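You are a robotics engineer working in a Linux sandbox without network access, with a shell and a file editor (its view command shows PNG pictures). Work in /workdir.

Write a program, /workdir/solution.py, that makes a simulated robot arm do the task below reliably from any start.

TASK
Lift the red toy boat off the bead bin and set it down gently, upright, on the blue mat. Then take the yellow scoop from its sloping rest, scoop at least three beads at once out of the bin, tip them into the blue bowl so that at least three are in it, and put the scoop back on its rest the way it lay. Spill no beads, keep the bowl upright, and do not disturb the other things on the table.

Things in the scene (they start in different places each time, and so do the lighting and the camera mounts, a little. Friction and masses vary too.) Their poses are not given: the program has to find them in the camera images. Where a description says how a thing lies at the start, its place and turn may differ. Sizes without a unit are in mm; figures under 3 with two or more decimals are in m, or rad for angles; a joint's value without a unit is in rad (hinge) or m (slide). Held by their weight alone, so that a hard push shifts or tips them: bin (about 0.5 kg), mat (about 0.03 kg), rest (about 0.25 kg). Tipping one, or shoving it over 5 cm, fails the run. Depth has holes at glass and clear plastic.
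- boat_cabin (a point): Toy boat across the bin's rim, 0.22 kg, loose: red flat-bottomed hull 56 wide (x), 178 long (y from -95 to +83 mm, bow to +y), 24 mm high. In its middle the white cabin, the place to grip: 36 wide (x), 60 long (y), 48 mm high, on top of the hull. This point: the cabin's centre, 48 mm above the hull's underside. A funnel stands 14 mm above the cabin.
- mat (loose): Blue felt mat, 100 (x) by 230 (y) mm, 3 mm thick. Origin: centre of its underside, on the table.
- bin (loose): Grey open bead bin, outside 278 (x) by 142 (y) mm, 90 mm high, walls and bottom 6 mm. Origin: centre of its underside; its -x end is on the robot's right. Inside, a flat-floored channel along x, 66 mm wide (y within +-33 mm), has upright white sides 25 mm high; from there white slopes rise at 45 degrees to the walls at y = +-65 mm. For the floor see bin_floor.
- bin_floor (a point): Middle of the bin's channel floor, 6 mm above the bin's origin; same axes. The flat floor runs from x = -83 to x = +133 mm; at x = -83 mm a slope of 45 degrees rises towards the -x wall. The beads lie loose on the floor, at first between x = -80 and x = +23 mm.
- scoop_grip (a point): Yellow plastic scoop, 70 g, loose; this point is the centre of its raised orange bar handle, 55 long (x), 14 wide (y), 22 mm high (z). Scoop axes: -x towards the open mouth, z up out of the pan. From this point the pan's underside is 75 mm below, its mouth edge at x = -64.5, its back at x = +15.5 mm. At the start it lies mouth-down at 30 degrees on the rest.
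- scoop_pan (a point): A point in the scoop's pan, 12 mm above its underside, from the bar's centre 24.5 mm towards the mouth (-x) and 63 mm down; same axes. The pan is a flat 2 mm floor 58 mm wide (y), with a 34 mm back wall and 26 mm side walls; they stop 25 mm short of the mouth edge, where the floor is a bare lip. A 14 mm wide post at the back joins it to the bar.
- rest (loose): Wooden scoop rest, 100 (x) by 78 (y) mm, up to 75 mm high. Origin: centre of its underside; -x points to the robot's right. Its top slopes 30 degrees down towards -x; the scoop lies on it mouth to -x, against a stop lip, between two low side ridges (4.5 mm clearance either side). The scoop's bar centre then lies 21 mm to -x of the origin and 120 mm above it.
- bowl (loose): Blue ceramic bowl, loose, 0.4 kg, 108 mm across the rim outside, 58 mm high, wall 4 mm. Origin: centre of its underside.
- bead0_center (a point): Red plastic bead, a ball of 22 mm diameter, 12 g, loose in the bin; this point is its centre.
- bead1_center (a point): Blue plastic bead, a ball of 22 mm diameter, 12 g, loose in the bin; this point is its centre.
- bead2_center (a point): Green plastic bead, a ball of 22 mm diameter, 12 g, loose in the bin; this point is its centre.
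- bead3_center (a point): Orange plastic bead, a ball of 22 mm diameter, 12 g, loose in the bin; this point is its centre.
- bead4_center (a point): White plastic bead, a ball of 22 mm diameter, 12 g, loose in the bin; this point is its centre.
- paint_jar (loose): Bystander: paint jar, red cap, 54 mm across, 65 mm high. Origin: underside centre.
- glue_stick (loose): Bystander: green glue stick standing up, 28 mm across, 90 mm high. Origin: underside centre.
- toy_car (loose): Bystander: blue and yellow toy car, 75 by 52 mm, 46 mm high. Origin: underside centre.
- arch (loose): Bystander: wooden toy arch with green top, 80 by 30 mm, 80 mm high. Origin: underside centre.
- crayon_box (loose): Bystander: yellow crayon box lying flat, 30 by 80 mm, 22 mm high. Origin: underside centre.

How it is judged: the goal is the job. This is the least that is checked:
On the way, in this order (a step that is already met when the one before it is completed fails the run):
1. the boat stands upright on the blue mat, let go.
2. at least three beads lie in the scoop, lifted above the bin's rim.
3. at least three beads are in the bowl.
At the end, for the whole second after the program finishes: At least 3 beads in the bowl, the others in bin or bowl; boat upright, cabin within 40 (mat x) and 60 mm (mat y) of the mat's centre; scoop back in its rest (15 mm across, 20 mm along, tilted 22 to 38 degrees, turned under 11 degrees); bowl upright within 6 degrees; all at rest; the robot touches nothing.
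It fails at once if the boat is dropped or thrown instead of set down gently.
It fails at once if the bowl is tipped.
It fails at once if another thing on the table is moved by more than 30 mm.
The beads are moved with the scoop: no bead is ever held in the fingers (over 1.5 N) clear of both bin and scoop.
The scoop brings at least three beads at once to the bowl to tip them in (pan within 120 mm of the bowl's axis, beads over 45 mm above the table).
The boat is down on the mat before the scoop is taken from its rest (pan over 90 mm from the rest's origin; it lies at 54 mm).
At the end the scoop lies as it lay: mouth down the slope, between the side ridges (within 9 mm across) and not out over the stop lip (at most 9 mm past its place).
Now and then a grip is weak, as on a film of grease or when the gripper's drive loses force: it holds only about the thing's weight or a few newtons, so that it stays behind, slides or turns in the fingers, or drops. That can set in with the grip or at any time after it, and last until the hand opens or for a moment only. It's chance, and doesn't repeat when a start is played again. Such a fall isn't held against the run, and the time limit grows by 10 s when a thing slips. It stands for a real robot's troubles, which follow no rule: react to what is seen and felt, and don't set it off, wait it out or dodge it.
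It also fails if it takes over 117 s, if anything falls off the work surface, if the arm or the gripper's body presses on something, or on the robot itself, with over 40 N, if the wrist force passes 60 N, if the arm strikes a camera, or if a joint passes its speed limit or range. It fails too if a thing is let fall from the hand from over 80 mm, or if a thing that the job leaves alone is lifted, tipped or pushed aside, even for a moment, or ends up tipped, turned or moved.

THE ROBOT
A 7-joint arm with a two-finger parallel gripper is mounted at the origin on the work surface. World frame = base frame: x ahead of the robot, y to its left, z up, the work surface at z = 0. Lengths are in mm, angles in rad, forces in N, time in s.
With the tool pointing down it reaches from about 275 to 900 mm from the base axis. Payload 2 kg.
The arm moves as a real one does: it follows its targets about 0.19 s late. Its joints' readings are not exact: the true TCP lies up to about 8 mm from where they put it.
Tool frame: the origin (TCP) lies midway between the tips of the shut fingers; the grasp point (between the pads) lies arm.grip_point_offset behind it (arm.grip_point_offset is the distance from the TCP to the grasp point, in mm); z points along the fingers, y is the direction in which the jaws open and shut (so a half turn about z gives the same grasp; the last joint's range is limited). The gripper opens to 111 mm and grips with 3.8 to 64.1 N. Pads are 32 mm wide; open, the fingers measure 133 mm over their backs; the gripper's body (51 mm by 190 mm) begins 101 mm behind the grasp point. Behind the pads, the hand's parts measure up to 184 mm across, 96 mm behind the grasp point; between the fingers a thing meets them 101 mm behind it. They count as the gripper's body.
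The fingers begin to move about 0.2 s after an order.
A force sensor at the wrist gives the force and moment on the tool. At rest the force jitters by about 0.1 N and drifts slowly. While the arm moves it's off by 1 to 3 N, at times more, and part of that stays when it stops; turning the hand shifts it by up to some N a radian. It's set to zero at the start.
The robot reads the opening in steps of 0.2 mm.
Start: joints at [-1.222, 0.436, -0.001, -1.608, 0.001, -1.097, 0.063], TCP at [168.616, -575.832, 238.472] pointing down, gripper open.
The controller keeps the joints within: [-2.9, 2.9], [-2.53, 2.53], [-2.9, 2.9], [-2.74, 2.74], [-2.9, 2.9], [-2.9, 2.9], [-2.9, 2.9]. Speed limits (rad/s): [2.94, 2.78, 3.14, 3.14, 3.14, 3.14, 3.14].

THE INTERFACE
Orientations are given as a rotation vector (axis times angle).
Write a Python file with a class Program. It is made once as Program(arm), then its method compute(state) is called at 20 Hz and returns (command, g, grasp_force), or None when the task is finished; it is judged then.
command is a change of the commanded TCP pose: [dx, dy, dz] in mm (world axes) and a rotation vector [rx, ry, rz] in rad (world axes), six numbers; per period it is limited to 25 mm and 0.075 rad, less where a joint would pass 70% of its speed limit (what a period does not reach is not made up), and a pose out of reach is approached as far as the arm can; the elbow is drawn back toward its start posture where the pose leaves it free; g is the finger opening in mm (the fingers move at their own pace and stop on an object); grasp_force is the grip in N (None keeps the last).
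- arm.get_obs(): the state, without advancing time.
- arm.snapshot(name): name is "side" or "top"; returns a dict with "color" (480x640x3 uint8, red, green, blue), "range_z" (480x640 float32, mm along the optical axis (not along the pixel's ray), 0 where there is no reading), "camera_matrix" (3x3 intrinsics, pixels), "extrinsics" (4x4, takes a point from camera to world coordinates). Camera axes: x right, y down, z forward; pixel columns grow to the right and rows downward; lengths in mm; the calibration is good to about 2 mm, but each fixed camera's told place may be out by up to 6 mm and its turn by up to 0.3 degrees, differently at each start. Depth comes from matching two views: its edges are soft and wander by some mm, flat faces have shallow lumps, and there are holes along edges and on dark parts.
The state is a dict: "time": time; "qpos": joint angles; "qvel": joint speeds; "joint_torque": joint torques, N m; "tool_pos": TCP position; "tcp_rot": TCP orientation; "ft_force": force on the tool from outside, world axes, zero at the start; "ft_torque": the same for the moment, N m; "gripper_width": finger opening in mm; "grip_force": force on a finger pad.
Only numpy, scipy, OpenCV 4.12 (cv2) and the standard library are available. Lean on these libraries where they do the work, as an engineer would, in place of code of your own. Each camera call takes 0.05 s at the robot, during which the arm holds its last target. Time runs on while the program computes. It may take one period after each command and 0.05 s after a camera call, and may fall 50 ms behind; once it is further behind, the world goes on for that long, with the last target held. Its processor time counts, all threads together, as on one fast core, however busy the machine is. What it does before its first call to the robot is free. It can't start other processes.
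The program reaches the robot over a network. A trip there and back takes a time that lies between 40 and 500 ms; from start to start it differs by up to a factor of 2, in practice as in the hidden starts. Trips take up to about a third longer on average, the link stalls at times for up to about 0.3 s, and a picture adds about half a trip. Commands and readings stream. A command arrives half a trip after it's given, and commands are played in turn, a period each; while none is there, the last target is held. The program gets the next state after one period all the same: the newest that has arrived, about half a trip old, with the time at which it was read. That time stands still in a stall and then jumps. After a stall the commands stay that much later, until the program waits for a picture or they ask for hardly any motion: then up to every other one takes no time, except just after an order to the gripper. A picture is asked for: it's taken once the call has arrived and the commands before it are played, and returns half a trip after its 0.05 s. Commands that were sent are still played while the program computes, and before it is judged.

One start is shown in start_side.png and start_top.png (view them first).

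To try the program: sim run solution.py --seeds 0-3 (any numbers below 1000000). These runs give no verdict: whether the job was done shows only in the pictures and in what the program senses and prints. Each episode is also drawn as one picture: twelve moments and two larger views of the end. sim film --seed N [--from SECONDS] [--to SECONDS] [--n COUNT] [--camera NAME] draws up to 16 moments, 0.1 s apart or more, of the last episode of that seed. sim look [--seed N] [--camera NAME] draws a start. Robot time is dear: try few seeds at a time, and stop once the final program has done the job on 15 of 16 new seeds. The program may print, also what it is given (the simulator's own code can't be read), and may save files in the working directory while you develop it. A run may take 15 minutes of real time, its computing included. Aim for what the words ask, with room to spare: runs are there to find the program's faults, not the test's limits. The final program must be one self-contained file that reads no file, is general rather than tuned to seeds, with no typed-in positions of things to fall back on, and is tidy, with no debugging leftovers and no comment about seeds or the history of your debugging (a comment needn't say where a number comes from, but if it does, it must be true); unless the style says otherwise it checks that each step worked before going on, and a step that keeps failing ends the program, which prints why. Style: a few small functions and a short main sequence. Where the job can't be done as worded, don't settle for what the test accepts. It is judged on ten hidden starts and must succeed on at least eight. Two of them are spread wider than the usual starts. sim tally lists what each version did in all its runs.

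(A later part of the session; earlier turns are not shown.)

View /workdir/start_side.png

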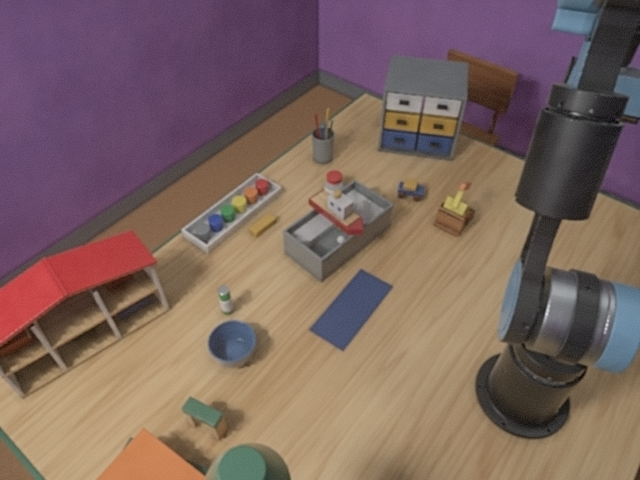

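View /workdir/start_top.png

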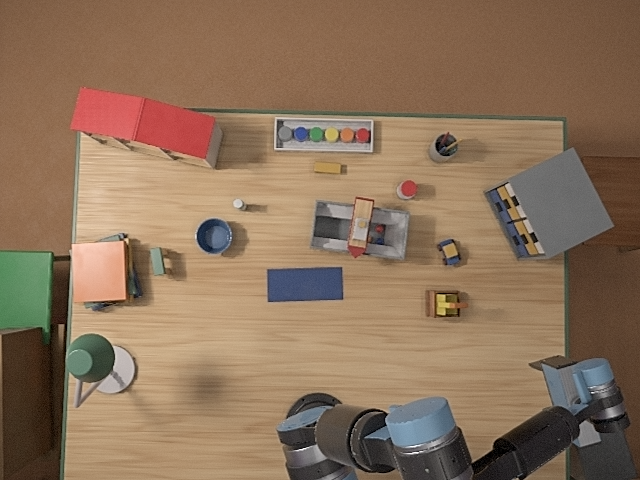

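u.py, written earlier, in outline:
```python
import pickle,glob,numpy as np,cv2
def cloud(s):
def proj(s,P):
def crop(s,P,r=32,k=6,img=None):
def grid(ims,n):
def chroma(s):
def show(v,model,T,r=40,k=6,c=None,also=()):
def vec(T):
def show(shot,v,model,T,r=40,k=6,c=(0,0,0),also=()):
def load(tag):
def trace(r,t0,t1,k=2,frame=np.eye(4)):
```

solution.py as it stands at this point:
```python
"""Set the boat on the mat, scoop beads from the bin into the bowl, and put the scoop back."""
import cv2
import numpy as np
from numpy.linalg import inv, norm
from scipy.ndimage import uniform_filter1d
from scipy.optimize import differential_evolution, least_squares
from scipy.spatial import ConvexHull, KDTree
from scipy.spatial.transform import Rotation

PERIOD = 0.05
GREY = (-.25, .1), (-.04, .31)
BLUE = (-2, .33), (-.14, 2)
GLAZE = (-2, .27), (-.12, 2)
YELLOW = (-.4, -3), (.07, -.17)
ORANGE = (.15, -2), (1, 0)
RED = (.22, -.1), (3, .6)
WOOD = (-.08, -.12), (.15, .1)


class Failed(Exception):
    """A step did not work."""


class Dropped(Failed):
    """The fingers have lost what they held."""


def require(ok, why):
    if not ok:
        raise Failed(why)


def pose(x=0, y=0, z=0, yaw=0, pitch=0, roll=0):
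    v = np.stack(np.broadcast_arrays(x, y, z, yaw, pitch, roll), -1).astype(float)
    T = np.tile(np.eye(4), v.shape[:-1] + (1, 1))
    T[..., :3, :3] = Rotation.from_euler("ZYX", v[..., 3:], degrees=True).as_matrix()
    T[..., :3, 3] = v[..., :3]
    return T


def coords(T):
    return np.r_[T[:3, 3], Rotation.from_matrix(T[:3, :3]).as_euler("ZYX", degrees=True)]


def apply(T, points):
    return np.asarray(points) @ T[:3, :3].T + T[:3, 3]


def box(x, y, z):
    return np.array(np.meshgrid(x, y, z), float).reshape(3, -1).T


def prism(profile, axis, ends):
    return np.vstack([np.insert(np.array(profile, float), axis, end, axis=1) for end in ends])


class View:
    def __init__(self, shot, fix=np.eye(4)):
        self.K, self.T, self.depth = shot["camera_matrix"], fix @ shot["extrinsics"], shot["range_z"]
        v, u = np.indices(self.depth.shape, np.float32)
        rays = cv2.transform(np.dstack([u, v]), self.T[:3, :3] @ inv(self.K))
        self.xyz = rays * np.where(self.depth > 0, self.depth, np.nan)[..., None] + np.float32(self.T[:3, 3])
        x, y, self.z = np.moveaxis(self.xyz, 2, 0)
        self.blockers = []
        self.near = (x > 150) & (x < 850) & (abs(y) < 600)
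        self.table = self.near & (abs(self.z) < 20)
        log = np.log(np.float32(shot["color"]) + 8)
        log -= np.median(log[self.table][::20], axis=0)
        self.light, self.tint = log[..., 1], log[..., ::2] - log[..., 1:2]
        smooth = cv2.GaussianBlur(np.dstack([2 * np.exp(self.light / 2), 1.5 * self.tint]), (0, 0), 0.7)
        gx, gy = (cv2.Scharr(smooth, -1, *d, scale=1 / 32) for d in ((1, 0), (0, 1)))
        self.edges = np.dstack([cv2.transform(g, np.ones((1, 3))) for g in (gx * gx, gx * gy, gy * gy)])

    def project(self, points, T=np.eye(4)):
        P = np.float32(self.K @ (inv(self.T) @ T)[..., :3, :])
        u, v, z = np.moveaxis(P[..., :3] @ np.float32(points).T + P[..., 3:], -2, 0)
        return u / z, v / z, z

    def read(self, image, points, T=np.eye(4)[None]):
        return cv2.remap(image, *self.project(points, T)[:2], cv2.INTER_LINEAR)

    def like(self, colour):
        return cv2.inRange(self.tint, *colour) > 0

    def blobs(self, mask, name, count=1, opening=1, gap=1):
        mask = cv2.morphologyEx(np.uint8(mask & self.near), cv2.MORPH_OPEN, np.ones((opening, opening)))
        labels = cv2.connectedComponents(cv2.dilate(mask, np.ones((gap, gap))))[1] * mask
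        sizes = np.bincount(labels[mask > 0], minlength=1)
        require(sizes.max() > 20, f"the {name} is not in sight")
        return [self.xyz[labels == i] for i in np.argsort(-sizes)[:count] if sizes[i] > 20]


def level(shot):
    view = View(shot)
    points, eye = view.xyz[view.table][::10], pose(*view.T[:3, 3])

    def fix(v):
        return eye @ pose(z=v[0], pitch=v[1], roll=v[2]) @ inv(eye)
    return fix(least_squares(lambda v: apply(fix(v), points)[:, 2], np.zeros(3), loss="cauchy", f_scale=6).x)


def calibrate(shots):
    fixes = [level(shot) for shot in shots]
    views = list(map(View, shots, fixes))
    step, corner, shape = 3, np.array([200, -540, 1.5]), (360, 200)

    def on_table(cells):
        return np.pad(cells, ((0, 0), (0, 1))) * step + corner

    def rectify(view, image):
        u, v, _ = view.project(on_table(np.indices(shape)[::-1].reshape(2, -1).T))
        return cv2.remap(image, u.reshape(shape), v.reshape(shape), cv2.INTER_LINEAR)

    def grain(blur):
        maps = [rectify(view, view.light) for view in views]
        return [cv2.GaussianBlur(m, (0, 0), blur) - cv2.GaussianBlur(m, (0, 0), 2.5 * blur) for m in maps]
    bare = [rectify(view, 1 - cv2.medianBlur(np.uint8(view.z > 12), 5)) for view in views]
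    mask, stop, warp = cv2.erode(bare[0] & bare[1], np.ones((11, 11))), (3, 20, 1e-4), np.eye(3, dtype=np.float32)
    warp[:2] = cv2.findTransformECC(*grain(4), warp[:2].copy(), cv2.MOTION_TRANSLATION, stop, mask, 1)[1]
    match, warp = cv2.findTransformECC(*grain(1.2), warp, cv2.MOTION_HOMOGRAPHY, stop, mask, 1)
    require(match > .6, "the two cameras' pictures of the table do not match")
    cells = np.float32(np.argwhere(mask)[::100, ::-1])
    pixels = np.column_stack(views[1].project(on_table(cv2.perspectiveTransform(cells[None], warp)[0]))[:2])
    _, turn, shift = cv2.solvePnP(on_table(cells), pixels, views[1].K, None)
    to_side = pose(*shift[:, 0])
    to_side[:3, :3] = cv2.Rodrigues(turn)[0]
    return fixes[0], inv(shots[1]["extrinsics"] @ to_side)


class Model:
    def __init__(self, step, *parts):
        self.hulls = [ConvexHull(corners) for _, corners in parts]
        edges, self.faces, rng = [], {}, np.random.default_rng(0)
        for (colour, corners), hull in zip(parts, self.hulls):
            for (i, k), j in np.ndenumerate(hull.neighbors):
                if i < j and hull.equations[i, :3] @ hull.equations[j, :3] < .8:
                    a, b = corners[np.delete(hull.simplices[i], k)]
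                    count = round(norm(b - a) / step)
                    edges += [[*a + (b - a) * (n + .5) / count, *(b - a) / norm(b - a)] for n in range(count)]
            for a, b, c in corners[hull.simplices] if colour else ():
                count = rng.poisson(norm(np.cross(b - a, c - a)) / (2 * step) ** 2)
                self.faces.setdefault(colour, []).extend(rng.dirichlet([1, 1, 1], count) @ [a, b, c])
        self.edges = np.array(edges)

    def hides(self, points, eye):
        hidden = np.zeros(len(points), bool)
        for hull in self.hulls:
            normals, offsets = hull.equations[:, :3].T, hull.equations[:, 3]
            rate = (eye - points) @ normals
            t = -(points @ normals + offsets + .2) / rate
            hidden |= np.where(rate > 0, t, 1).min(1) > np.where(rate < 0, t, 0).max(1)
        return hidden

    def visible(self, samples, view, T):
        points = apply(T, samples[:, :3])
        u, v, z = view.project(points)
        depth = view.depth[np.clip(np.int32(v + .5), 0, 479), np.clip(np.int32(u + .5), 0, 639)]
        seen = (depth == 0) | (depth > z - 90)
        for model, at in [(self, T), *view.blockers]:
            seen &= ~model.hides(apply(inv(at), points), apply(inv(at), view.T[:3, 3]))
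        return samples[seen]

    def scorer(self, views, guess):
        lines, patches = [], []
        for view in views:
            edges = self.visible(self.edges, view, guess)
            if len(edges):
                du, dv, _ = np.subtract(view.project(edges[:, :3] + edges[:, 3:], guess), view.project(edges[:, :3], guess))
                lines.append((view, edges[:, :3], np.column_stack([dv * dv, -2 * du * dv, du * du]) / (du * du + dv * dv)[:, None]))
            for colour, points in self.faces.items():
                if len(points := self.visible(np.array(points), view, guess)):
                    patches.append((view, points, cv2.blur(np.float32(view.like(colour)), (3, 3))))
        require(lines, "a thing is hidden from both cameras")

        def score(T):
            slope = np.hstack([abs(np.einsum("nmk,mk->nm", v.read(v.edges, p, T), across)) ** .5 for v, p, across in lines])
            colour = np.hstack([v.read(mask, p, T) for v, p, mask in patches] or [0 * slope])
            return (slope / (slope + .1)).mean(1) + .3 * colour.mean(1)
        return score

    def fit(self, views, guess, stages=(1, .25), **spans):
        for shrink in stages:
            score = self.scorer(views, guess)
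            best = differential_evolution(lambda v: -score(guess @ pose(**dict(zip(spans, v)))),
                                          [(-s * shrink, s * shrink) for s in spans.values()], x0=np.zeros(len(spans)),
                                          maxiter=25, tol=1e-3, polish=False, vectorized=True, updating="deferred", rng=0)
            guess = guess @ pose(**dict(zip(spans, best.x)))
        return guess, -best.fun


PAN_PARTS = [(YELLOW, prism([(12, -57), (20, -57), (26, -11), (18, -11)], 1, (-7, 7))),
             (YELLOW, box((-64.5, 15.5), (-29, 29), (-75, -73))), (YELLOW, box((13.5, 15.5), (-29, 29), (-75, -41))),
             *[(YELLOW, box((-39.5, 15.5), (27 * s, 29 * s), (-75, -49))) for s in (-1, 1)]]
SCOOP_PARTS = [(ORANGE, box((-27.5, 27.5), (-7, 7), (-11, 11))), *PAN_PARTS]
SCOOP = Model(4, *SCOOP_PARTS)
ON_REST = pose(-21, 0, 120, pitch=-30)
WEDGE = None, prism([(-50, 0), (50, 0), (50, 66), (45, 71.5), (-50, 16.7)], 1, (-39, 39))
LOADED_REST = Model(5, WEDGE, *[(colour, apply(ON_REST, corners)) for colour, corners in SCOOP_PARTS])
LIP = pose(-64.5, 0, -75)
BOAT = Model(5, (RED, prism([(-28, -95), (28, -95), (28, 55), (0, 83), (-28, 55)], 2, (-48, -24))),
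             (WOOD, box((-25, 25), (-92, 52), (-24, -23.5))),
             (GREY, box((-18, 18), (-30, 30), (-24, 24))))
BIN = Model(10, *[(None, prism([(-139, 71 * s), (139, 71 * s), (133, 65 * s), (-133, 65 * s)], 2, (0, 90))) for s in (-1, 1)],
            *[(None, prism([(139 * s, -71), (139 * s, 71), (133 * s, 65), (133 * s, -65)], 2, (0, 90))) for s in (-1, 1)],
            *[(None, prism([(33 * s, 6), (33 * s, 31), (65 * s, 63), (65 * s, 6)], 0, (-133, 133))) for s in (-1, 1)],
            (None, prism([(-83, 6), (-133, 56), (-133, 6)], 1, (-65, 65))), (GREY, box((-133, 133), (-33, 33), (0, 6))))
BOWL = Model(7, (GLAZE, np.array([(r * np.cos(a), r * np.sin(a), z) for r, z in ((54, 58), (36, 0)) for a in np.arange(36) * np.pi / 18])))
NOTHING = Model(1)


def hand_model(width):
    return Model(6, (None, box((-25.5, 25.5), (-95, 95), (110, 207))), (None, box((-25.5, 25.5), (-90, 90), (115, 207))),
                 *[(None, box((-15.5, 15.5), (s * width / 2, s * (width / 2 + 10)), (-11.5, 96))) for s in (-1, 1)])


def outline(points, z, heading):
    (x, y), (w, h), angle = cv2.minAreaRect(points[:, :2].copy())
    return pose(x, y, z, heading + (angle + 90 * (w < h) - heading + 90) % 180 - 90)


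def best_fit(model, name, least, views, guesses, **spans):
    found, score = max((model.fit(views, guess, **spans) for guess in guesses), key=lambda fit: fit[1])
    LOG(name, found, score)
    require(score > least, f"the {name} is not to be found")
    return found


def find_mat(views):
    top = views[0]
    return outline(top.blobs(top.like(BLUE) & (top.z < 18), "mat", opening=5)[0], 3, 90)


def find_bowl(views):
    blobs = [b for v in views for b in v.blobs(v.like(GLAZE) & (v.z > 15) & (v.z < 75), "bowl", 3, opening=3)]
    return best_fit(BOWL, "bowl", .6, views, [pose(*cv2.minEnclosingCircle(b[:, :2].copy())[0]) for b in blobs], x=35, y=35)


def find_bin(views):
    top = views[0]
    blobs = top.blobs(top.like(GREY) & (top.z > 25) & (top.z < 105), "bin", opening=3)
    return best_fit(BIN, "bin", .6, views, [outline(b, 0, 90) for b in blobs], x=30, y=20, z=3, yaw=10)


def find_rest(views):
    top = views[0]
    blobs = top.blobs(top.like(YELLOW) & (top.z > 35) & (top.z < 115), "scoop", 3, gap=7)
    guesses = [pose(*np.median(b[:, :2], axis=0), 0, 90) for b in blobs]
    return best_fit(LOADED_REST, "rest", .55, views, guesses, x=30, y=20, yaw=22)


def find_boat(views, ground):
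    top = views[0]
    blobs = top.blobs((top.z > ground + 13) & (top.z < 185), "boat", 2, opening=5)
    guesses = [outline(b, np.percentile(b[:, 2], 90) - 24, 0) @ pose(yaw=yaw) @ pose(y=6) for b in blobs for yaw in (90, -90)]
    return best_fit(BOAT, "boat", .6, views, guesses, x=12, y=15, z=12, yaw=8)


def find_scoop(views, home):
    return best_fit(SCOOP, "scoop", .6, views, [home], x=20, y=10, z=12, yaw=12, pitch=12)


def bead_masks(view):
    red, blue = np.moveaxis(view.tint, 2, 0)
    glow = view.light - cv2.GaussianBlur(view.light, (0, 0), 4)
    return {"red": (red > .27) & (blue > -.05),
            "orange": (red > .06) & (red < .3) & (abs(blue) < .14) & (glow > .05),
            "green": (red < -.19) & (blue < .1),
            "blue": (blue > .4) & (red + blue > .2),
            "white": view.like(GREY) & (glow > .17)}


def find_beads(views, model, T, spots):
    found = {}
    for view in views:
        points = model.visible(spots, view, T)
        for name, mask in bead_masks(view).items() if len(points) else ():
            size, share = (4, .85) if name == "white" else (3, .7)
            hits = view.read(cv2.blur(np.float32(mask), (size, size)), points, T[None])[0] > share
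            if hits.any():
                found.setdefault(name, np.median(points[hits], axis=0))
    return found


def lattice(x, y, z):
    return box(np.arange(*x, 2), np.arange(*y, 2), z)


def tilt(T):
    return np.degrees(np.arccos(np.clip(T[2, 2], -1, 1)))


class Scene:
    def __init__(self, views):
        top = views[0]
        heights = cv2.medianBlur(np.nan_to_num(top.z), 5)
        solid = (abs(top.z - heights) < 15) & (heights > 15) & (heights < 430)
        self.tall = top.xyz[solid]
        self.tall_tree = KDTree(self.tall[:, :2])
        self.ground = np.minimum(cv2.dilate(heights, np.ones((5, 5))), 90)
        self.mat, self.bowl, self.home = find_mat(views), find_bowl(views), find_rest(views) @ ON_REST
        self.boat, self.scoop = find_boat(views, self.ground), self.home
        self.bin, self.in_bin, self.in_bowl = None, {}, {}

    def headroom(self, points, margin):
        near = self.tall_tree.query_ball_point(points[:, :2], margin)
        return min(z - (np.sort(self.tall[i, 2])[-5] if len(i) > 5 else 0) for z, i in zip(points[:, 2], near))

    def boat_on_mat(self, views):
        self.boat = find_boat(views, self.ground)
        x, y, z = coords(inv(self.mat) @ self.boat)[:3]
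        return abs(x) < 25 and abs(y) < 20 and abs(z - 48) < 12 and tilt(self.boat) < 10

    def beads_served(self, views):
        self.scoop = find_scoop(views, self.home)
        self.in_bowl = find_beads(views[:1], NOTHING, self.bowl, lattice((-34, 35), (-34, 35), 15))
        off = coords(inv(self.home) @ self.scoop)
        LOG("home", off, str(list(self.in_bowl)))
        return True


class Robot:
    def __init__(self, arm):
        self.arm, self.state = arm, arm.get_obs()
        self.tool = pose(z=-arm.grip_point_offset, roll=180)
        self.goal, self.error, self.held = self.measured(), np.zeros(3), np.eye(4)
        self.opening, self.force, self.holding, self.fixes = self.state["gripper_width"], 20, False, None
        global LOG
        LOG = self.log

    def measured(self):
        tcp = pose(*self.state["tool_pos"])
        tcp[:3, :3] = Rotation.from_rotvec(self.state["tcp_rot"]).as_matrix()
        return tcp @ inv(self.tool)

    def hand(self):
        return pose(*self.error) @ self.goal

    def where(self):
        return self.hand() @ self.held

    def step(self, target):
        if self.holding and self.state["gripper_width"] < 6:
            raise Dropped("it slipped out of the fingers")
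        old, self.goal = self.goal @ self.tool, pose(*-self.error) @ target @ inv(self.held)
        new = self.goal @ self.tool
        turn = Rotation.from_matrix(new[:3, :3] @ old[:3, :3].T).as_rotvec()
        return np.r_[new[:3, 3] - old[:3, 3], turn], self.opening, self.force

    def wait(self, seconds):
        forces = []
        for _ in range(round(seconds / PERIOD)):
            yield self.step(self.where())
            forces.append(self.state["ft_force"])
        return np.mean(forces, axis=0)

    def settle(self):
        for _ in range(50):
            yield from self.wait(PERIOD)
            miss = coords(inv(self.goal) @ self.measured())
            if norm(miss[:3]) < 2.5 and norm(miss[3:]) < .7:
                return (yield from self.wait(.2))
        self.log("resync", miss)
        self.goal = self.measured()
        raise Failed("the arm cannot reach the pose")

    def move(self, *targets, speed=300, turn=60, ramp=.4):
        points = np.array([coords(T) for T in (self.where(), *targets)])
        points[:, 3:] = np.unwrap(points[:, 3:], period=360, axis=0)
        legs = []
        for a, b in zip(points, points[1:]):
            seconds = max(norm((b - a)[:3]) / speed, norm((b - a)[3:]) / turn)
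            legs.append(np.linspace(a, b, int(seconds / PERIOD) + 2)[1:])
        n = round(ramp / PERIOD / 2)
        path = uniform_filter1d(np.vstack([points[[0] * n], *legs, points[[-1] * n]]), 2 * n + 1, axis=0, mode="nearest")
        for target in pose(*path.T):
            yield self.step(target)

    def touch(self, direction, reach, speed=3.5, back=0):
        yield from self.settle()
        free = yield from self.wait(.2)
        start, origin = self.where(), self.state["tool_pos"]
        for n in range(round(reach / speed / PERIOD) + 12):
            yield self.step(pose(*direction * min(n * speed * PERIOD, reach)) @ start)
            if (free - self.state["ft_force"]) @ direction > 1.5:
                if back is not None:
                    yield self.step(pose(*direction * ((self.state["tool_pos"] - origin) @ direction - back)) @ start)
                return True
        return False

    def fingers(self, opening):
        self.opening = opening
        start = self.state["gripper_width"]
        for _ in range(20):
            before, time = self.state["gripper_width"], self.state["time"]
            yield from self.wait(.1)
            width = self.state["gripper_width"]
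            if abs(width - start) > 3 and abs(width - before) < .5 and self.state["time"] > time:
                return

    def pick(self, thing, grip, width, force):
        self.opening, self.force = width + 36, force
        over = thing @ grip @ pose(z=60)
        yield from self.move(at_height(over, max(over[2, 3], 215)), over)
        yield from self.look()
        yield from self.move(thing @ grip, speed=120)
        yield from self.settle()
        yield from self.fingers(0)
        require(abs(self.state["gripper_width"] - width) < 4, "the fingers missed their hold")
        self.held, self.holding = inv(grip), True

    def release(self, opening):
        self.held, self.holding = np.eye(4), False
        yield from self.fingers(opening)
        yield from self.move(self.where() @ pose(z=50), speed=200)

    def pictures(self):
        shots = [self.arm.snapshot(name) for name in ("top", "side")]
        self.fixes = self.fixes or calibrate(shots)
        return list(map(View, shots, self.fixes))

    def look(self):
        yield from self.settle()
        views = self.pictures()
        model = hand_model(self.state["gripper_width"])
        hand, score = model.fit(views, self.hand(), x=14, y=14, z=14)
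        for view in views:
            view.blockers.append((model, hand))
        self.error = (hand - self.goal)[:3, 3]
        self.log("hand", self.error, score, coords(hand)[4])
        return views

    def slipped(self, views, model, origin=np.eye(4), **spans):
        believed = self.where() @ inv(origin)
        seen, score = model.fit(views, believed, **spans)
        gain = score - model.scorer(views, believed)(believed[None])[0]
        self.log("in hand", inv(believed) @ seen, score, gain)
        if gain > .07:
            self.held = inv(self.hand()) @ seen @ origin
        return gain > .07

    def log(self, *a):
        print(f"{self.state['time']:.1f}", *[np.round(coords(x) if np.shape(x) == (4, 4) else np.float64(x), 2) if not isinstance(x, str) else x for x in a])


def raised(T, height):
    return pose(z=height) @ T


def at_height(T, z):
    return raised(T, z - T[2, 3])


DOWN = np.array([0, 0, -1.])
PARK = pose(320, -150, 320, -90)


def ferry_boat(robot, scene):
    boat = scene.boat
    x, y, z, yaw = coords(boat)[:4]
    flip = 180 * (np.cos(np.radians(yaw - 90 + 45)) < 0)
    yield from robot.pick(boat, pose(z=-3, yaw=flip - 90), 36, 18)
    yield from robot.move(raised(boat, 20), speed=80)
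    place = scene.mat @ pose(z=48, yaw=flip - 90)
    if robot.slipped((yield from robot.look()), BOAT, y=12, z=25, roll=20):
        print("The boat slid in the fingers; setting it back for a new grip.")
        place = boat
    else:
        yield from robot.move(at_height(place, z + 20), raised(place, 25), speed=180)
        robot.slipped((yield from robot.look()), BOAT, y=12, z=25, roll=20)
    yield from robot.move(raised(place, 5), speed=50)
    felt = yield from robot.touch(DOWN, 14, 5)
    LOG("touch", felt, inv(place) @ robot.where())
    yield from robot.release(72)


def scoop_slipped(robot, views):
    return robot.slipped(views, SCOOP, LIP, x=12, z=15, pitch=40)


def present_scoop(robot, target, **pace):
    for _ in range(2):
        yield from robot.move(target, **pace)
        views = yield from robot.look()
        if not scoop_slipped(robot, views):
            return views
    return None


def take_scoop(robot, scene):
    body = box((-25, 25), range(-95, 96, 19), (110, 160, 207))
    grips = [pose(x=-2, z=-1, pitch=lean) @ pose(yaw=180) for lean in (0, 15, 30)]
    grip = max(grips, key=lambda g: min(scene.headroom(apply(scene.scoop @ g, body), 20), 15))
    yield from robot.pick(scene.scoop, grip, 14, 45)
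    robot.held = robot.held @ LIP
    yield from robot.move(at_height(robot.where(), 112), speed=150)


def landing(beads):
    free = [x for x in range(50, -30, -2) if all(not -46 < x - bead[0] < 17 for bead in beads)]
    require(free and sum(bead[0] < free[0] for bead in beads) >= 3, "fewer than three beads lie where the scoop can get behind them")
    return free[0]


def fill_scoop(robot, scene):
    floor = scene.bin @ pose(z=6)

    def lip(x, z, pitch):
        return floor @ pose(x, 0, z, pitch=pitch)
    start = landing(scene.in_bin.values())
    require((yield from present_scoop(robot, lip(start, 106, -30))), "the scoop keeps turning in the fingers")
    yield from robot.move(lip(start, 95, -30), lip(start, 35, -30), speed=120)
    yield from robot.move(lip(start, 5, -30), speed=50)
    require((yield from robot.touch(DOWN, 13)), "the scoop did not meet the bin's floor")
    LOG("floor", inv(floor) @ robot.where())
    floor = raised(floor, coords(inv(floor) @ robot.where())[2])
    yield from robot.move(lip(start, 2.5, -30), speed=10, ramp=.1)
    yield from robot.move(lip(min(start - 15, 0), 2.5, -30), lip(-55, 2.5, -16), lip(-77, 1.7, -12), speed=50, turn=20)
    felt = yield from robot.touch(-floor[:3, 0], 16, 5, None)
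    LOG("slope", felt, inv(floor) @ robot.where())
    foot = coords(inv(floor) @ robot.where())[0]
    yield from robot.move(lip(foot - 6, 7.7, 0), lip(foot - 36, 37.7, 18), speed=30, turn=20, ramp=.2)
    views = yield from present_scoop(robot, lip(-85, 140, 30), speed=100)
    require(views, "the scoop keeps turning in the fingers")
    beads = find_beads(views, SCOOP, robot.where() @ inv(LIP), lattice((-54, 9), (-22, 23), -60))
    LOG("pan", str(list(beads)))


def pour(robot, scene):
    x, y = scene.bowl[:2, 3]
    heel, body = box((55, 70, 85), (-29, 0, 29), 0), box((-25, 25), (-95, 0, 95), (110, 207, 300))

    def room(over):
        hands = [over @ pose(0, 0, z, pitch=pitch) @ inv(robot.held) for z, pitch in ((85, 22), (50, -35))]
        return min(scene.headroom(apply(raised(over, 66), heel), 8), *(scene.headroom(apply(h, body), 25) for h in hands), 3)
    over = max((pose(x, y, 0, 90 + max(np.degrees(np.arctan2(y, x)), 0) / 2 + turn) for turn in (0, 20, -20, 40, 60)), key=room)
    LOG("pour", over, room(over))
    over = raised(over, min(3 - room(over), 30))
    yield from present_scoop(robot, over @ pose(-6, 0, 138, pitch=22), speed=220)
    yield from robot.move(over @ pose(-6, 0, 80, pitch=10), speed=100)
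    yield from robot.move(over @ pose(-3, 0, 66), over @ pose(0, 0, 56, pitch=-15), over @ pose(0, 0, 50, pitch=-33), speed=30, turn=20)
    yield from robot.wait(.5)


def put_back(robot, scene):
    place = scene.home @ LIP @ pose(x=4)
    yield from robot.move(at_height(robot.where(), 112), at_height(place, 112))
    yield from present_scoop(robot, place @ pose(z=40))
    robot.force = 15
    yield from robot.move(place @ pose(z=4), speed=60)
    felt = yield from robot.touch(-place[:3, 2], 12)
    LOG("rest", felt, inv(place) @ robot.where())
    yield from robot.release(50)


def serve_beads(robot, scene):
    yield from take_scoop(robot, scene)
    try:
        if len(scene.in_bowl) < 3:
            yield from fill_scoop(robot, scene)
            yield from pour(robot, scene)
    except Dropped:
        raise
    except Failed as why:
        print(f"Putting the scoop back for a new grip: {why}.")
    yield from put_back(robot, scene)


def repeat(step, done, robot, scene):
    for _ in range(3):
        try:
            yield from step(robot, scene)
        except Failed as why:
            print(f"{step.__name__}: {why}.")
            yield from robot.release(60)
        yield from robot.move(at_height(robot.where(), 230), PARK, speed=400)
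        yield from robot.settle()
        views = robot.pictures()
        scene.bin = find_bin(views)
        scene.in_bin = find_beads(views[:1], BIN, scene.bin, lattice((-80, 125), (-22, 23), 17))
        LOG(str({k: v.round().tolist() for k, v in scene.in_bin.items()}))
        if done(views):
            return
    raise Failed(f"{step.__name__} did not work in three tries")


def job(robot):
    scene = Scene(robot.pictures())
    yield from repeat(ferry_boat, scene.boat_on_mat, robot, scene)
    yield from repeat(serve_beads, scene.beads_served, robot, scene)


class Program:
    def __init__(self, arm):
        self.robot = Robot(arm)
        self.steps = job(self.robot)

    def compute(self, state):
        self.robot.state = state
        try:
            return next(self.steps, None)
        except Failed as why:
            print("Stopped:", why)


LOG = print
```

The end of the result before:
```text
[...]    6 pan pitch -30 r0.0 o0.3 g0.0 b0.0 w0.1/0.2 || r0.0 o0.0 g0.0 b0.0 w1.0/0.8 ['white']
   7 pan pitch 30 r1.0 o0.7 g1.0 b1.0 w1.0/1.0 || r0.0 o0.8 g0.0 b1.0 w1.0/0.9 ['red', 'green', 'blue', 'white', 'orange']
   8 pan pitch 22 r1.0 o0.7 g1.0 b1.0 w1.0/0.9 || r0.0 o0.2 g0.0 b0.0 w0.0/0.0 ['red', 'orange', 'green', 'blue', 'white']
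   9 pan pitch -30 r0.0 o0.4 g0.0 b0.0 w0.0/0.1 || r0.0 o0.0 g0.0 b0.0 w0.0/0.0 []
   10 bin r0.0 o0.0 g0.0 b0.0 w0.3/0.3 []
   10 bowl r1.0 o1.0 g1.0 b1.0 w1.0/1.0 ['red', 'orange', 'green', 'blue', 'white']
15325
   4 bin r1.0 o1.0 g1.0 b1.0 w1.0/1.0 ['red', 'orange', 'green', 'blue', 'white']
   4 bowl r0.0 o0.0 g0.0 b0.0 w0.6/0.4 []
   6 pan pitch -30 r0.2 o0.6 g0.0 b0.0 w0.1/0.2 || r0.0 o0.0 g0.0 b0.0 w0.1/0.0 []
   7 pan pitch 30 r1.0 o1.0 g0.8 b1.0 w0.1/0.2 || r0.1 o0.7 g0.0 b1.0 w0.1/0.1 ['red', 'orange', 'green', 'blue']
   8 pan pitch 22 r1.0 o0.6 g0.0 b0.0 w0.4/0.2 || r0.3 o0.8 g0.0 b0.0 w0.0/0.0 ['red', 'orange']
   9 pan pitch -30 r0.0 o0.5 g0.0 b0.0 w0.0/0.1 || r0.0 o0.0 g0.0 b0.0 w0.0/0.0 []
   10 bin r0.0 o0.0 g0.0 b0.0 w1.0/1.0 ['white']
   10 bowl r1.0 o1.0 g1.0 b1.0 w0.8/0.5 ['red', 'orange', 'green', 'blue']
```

```bash
cd /workdir; python3 - <<'E'
s=open('solution.py').read()
def rep(a,b):
    global s
    assert a in s,a
    s=s.replace(a,b)
rep('(4, .85) if name','(5, .57) if name')
a=s.index('    def touch(');b=s.index('    def fingers')
s=s[:a]+'''    def touch(self, direction, reach, speed):
        free = yield from self.settle()
        if -free @ direction > 3.5:
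            return self.where()
        start, origin = self.where(), self.state["tool_pos"]
        for n in range(round(reach / speed / PERIOD) + 14):
            yield self.step(pose(*direction * min(n * speed * PERIOD, reach)) @ start)
            if (free - self.state["ft_force"]) @ direction > 1.5:
                return pose(*direction * ((self.state["tool_pos"] - origin) @ direction)) @ start
        return None

'''+s[b:]
rep('''        if gain > .07:
            self.held = inv(self.hand()) @ seen @ origin
        return gain > .07''','''        if gain > .08:
            self.held = inv(self.hand()) @ seen @ origin
        return gain > .08''')
a=s.index('def ferry_boat');b=s.index('def scoop_slipped')
s=s[:a]+'''def set_down(robot, place, normal, gap, speed, opening):
    yield from robot.move(pose(*normal * gap) @ place, speed=60)
    contact = yield from robot.touch(-normal, gap + 7, speed)
    LOG("set down", inv(place) @ contact if contact is not None else "none")
    if contact is not None:
        yield robot.step(contact)
    yield from robot.release(opening)


def ferry_boat(robot, scene):
    boat = scene.boat
    x, y, z, yaw = coords(boat)[:4]
    flip = 180 * (np.cos(np.radians(yaw - 90 + 45)) < 0)
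    yield from robot.pick(boat, pose(z=-1, yaw=flip - 90), 36, 16)
    yield from robot.move(raised(boat, 22), speed=80)
    place = scene.mat @ pose(z=48, yaw=flip - 90)
    if robot.slipped((yield from robot.look()), BOAT, y=12, z=26, roll=20):
        print("The boat slid in the fingers; setting it back for a new grip.")
        place = boat
    else:
        yield from robot.move(at_height(place, z + 22), raised(place, 28), speed=180)
        robot.slipped((yield from robot.look()), BOAT, y=12, z=26, roll=20)
    yield from set_down(robot, place, UP, 8, 6, 72)


'''+s[b:]
rep("DOWN = np.array([0, 0, -1.])","UP = np.array([0, 0, 1.])")
rep("x=12, z=15, pitch=40","x=10, z=10, pitch=45")
a=s.index('    require((yield from robot.touch(DOWN, 13))');b=s.index('def pour')
s=s[:a]+'''    contact = yield from robot.touch(-UP, 12, 3.5)
    require(contact is not None, "the scoop did not meet the bin's floor")
    LOG("floor", inv(floor) @ contact)
    floor = raised(floor, coords(inv(floor) @ contact)[2])
    yield from robot.move(lip(start, 2.5, -30), speed=20, ramp=.1)
    yield from robot.move(lip(min(start - 15, 0), 2.5, -30), lip(-55, 2.5, -16), lip(-78, 1.7, -12), speed=55, turn=22)
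    contact = yield from robot.touch(-floor[:3, 0], 13, 4)
    LOG("slope", inv(floor) @ contact if contact is not None else "none")
    foot = coords(inv(floor) @ robot.where())[0] + 1
    yield from robot.move(lip(foot - 6, 7.7, 0), lip(foot - 36, 37.7, 18), speed=35, turn=25, ramp=.2)
    clear = lip(-85, 78, 28)
    yield from robot.move(clear, clear @ pose(roll=10), clear @ pose(roll=-10), clear, speed=100, turn=22, ramp=.3)
    views = yield from present_scoop(robot, lip(-85, 142, 28), speed=120)
    require(views, "the scoop keeps turning in the fingers")
    beads = find_beads(views, SCOOP, robot.where() @ inv(LIP), lattice((-54, 9), (-22, 23), (-62, -54)))
    LOG("pan", str(list(beads)))


'''+s[b:]
a=s.index('    yield from robot.move(place @ pose(z=4), speed=60)');b=s.index('def serve_beads')
s=s[:a]+'''    yield from set_down(robot, place, place[:3, 2], 4, 3.5, 50)


'''+s[b:]
open('solution.py','w').write(s)
E
cat > inj.sh <<'E'
# inj.sh seed 'faults' [extra] ; faults: list of (grip number, seconds after gripping, duration, kind)
f=dev_$1_$RANDOM.py
cat solution.py $3 hook.py > $f
cat >> $f <<F

_Q = Program
class Program(_Q):
    n, was, t0, w = 0, False, 0, 0
    def compute(self, state):
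        c = super().compute(state)
        h = self.robot.holding
        if h and not self.was: self.n += 1; self.t0 = 0; self.w = state['gripper_width']
        self.was = h; self.t0 += PERIOD
        for n, t, d, kind in $2:
            if c is not None and h and n == self.n and t <= self.t0 < t + d:
                if self.t0 < t + PERIOD: print('INJECT', kind, round(state['time'], 1), coords(self.robot.where()).round())
                c = (c[0], self.w + 3, c[2]) if kind == 'open' else (c[0], c[1], 3.8)
        return c
F
sim run $f --seeds $1 | tee -a runs.log; rm $f
E
cat > exp.py <<'E'

def job(robot):
    scene = Scene(robot.pictures())
    scene.bin = pose(scene.boat[0, 3], scene.boat[1, 3], 0, 90)
    def away():
        yield from robot.release(60)
        yield from robot.move(at_height(robot.where(), 230), PARK, speed=400)
        yield from robot.settle()
        robot.pictures()
    try: yield from ferry_boat(robot, scene)
    except Failed as why: print(why)
    yield from away()
    try:
        yield from take_scoop(robot, scene)
        yield from robot.move(scene.bin @ pose(50, 0, 112, pitch=-30))
        yield from robot.wait(2)
    except Failed as why: print(why)
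    yield from away()
E
(bash inj.sh 20 "[(1,1.6,.6,'open'),(2,.2,.6,'open')]" exp.py > o1 &
bash inj.sh 21 "[(1,2.0,.6,'open'),(2,.7,.6,'open')]" exp.py > o2 &
bash inj.sh 22 "[(1,2.3,.6,'open'),(2,1.3,.6,'open')]" exp.py > o3 &
bash inj.sh 23 "[(1,2.6,.6,'open'),(2,3,.6,'open')]" exp.py > o4 & wait); cat o1 o2 o3 o4 | grep -v -e hand
```

```text
seed 20: ran (27.97 s, 1.15 s of it while the program computed)
  peaks (forces smoothed over 0.04 s; joint_speed as a share of its limit): {'wrist_N': 2.43, 'joint_speed': 0.29}
  printed:
    rec 20293
    0.0 bowl [ 441.95 -257.69    0.      0.      0.      0.  ] 0.85
    0.0 rest [541.13 304.98   0.    97.9    0.     0.  ] 0.78
    0.0 boat [634.64  78.54 138.82 101.17   0.     0.  ] 0.78
    INJECT open 11.3 [619.  76. 162.  92.   0.   0.]
    it slipped out of the fingers
    INJECT open 21.5 [547. 266.  31.  98. -30.  -0.]
    it slipped out of the fingers
seed 20 drawn, picture: /workdir/pics/film_27_20.png
1 run
seed 21: ran (30.77 s, 0.89 s of it while the program computed)
  peaks (forces smoothed over 0.04 s; joint_speed as a share of its limit): {'wrist_N': 2.46, 'joint_speed': 0.36}
  printed:
    rec 20301
    0.0 bowl [ 620.16 -268.95    0.      0.      0.      0.  ] 0.88
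    0.0 rest [503.7 294.7   0.   95.7   0.    0. ] 0.69
    0.0 boat [562.14   0.03 137.92  73.4    0.     0.  ] 0.76
    INJECT open 12.0 [528.  22. 160.  55.   0.   0.]
    it slipped out of the fingers
    INJECT open 24.2 [508. 256.  95.  96. -30.  -0.]
    it slipped out of the fingers
seed 21 drawn, picture: /workdir/pics/film_30_21.png
1 run
seed 22: ran (32.32 s, 1.14 s of it while the program computed)
  peaks (forces smoothed over 0.04 s; joint_speed as a share of its limit): {'wrist_N': 2.61, 'joint_speed': 0.38}
  printed:
    rec 20290
    0.0 bowl [615.53 223.     0.     0.     0.     0.  ] 0.84
    0.0 rest [ 609.64 -340.5     0.     99.23    0.      0.  ] 0.75
    0.0 boat [626.22 -45.01 138.24 100.31   0.     0.  ] 0.77
    INJECT open 12.1 [521.  34. 160.  50.   0.   0.]
    it slipped out of the fingers
    INJECT open 25.1 [ 617. -345.  112.   98.  -30.   -0.]
    it slipped out of the fingers
seed 22 drawn, picture: /workdir/pics/film_28_22.png
1 run
seed 23: ran (32.9 s, 1.09 s of it while the program computed)
  peaks (forces smoothed over 0.04 s; joint_speed as a share of its limit): {'wrist_N': 3.47, 'joint_speed': 0.27}
  printed:
    rec 20295
    0.0 bowl [ 378.04 -281.47    0.      0.      0.      0.  ] 0.9
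    0.0 rest [602.05 337.59   0.    89.15   0.     0.  ] 0.76
    0.0 boat [623.07 -59.23 137.06  76.61   0.     0.  ] 0.78
    INJECT open 11.7 [465. -77. 159.  10.   0.   0.]
    it slipped out of the fingers
    INJECT open 26.7 [623.  -9. 112.  90. -30.   0.]
    it slipped out of the fingers
seed 23 drawn, picture: /workdir/pics/film_29_23.png
1 run
```

```bash
cd /workdir; cat > last.py <<'E'
import sys
from u import *
ims=[]
for t in sys.argv[1].split(','):
    sh=pickle.load(open(f'data/r{t}.pkl','rb'))['shots'][-2:]
    ims+=[cv2.resize(sh[0]['color'][150:330,160:500,::-1],None,fx=2.6,fy=2.6,interpolation=2),cv2.resize(sh[1]['color'][170:410,170:520,::-1],(682,468),interpolation=2)]
cv2.imwrite('v.png',np.vstack([np.hstack(ims[i:i+2]) for i in range(0,len(ims),2)]))
E
python3 last.py 20293,20301,20290,20295
```

View /workdir/v.png

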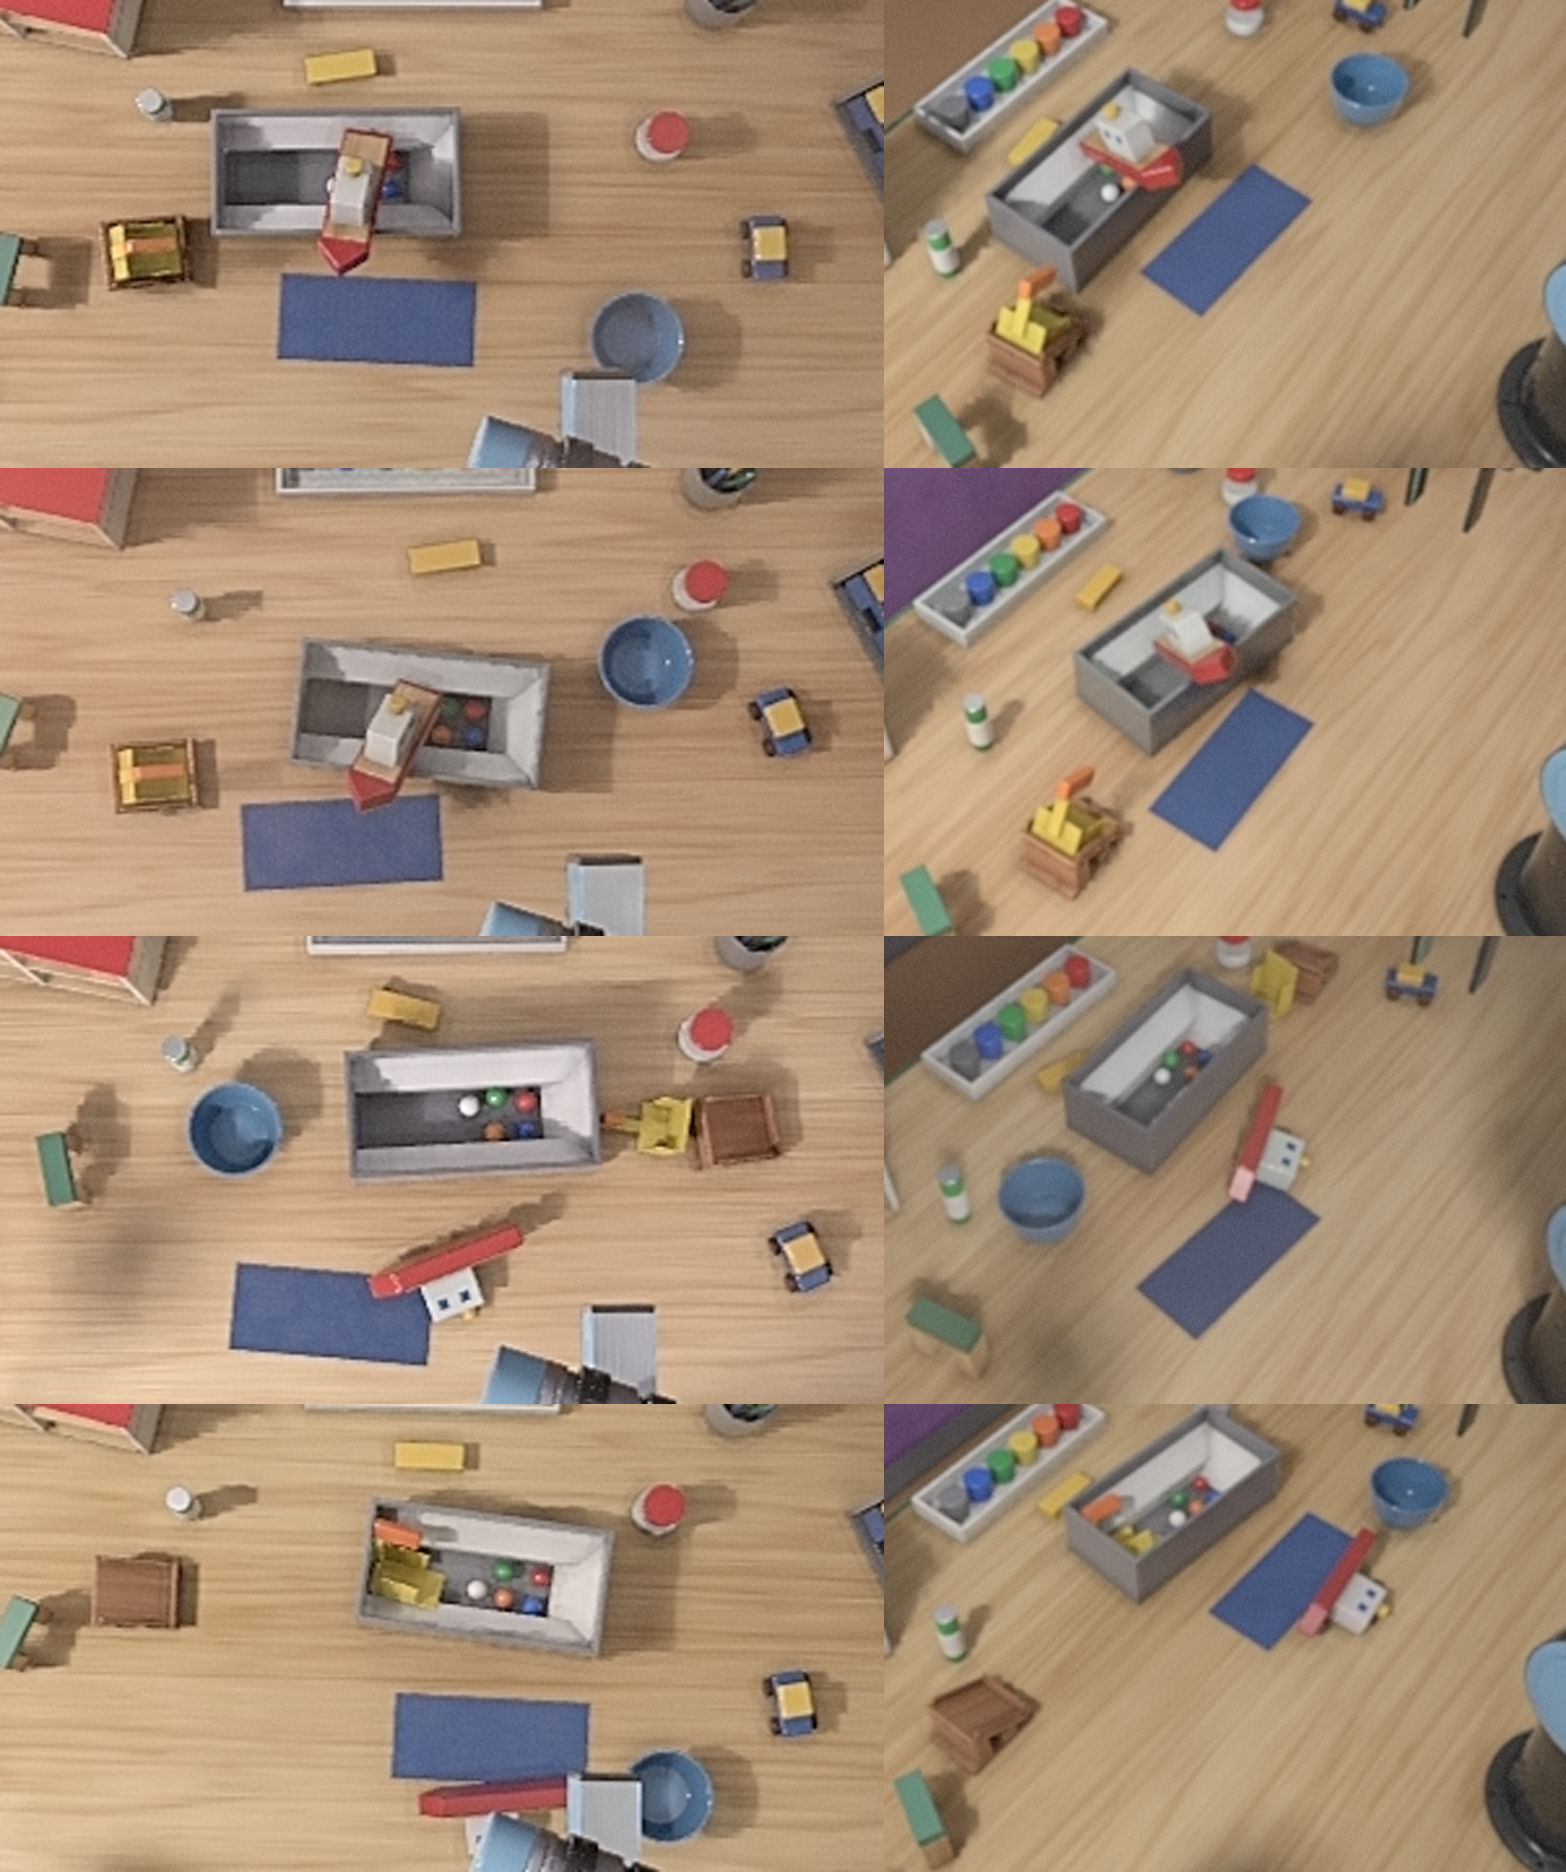

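```bash
cd /workdir; cat > t5.py <<'E'
from u import *
import solution as S,time
from solution import *
def distance(self, points, colour):
    return np.min([(points @ h.equations[:, :3].T + h.equations[:, 3]).max(-1) for c, h in zip(self.colours,self.hulls) if colour in (None, c)], axis=0)
BOAT.colours=[RED,WOOD,GREY];SCOOP.colours=[ORANGE]+[YELLOW]*5
def search(model,views,first,colours,turns,tries=2):
    clouds=[]
    for colour in colours:
        p=np.vstack([v.xyz[v.like(colour)&v.near&(v.z<190)&(cv2.dilate(np.uint8(f.like(colour)),np.ones((3,3)))==0)] for v,f in zip(views,first)])
        if clouds: p=p[norm(p-centre,axis=1)<100]
        else: centre=np.median(p,axis=0)
        print(len(p),end=' ');clouds.append(p[::len(p)//80+1])
    def cost(v):
        T=pose(*v)
        return sum(np.minimum(abs(distance(model,(p-T[:,None,:3,3])@T[:,:3,:3],c)),15).mean(1)*w for p,c,w in zip(clouds,colours,(1,.4)) if len(p))
    out=[]
    for seed in range(tries):
        b=differential_evolution(cost,[*zip(centre-70,centre+70),(-180,180),(-180,180),(-90,90)],maxiter=60,popsize=15,polish=False,vectorized=True,updating='deferred',rng=seed)
        print(round(b.fun,1),end=' ')
        out+=[pose(*b.x)@t for t in turns]
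    return out
flips=[pose(z=-36)@pose(y=-6,yaw=a,pitch=b)@pose(y=6,z=36) for a in (0,180) for b in (0,180)]
ims=[]
for t in (20293,20301,20290,20295):
    r=load(t);sh,V=r['looks'][-1];F=r['looks'][0][1]
    for m,cols,turns,n in ((BOAT,[RED],flips,1),(SCOOP,[YELLOW,ORANGE],[np.eye(4)],4)):
        if m is SCOOP and t in (20293,20301):continue
        t0=time.process_time();G=search(m,V,F,cols,turns,n);t1=time.process_time()
        fits=[m.fit(V,g,(1,),x=18,y=25,z=18,yaw=15,pitch=25,roll=20) for g in G];T=max(fits,key=lambda f:f[1])[0]
        T,sc=m.fit(V,T,x=8,y=8,z=8,yaw=8,pitch=10,roll=8)
        print(np.array([f[1] for f in fits]),coords(T),round(sc,2),round(t1-t0,2),round(time.process_time()-t1,2))
        ims+=[show(s,v,m,T,42,5,(0,0,-25)) for s,v in zip(sh,V)]
cv2.imwrite('v.png',grid(ims,4))
E
OMP_NUM_THREADS=1 OPENBLAS_NUM_THREADS=1 python3 t5.py
```

View /workdir/v.png

```text
457 4.9 [0.57 0.56 0.59 0.57] [603.34  74.37 130.69  80.69  24.2    8.96] 0.64 0.12 0.61
363 4.1 [0.72 0.6  0.67 0.58] [545.7   24.9  122.18  69.3   10.62  34.39] 0.74 0.17 0.68
1068 2.7 [0.57 0.84 0.58 0.75] [ 427.54  -16.36   24.66 -108.04  -81.97  128.25] 0.84 0.17 0.62
987 317 9.3 10.1 10.9 10.0 [0.74 0.66 0.72 0.65] [ 621.71 -202.93   23.51   -5.36   84.28  -90.06] 0.74 1.33 0.74
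1156 4.9 [0.61 0.78 0.6  0.74] [ 334.49  -80.94   26.88 -153.66  -81.9   159.62] 0.82 0.17 0.8
579 256 5.1 5.4 5.2 5.1 [0.68 0.67 0.67 0.67] [673.89  29.94  80.23  86.75 -16.89  50.34] 0.65 1.4 0.73
```

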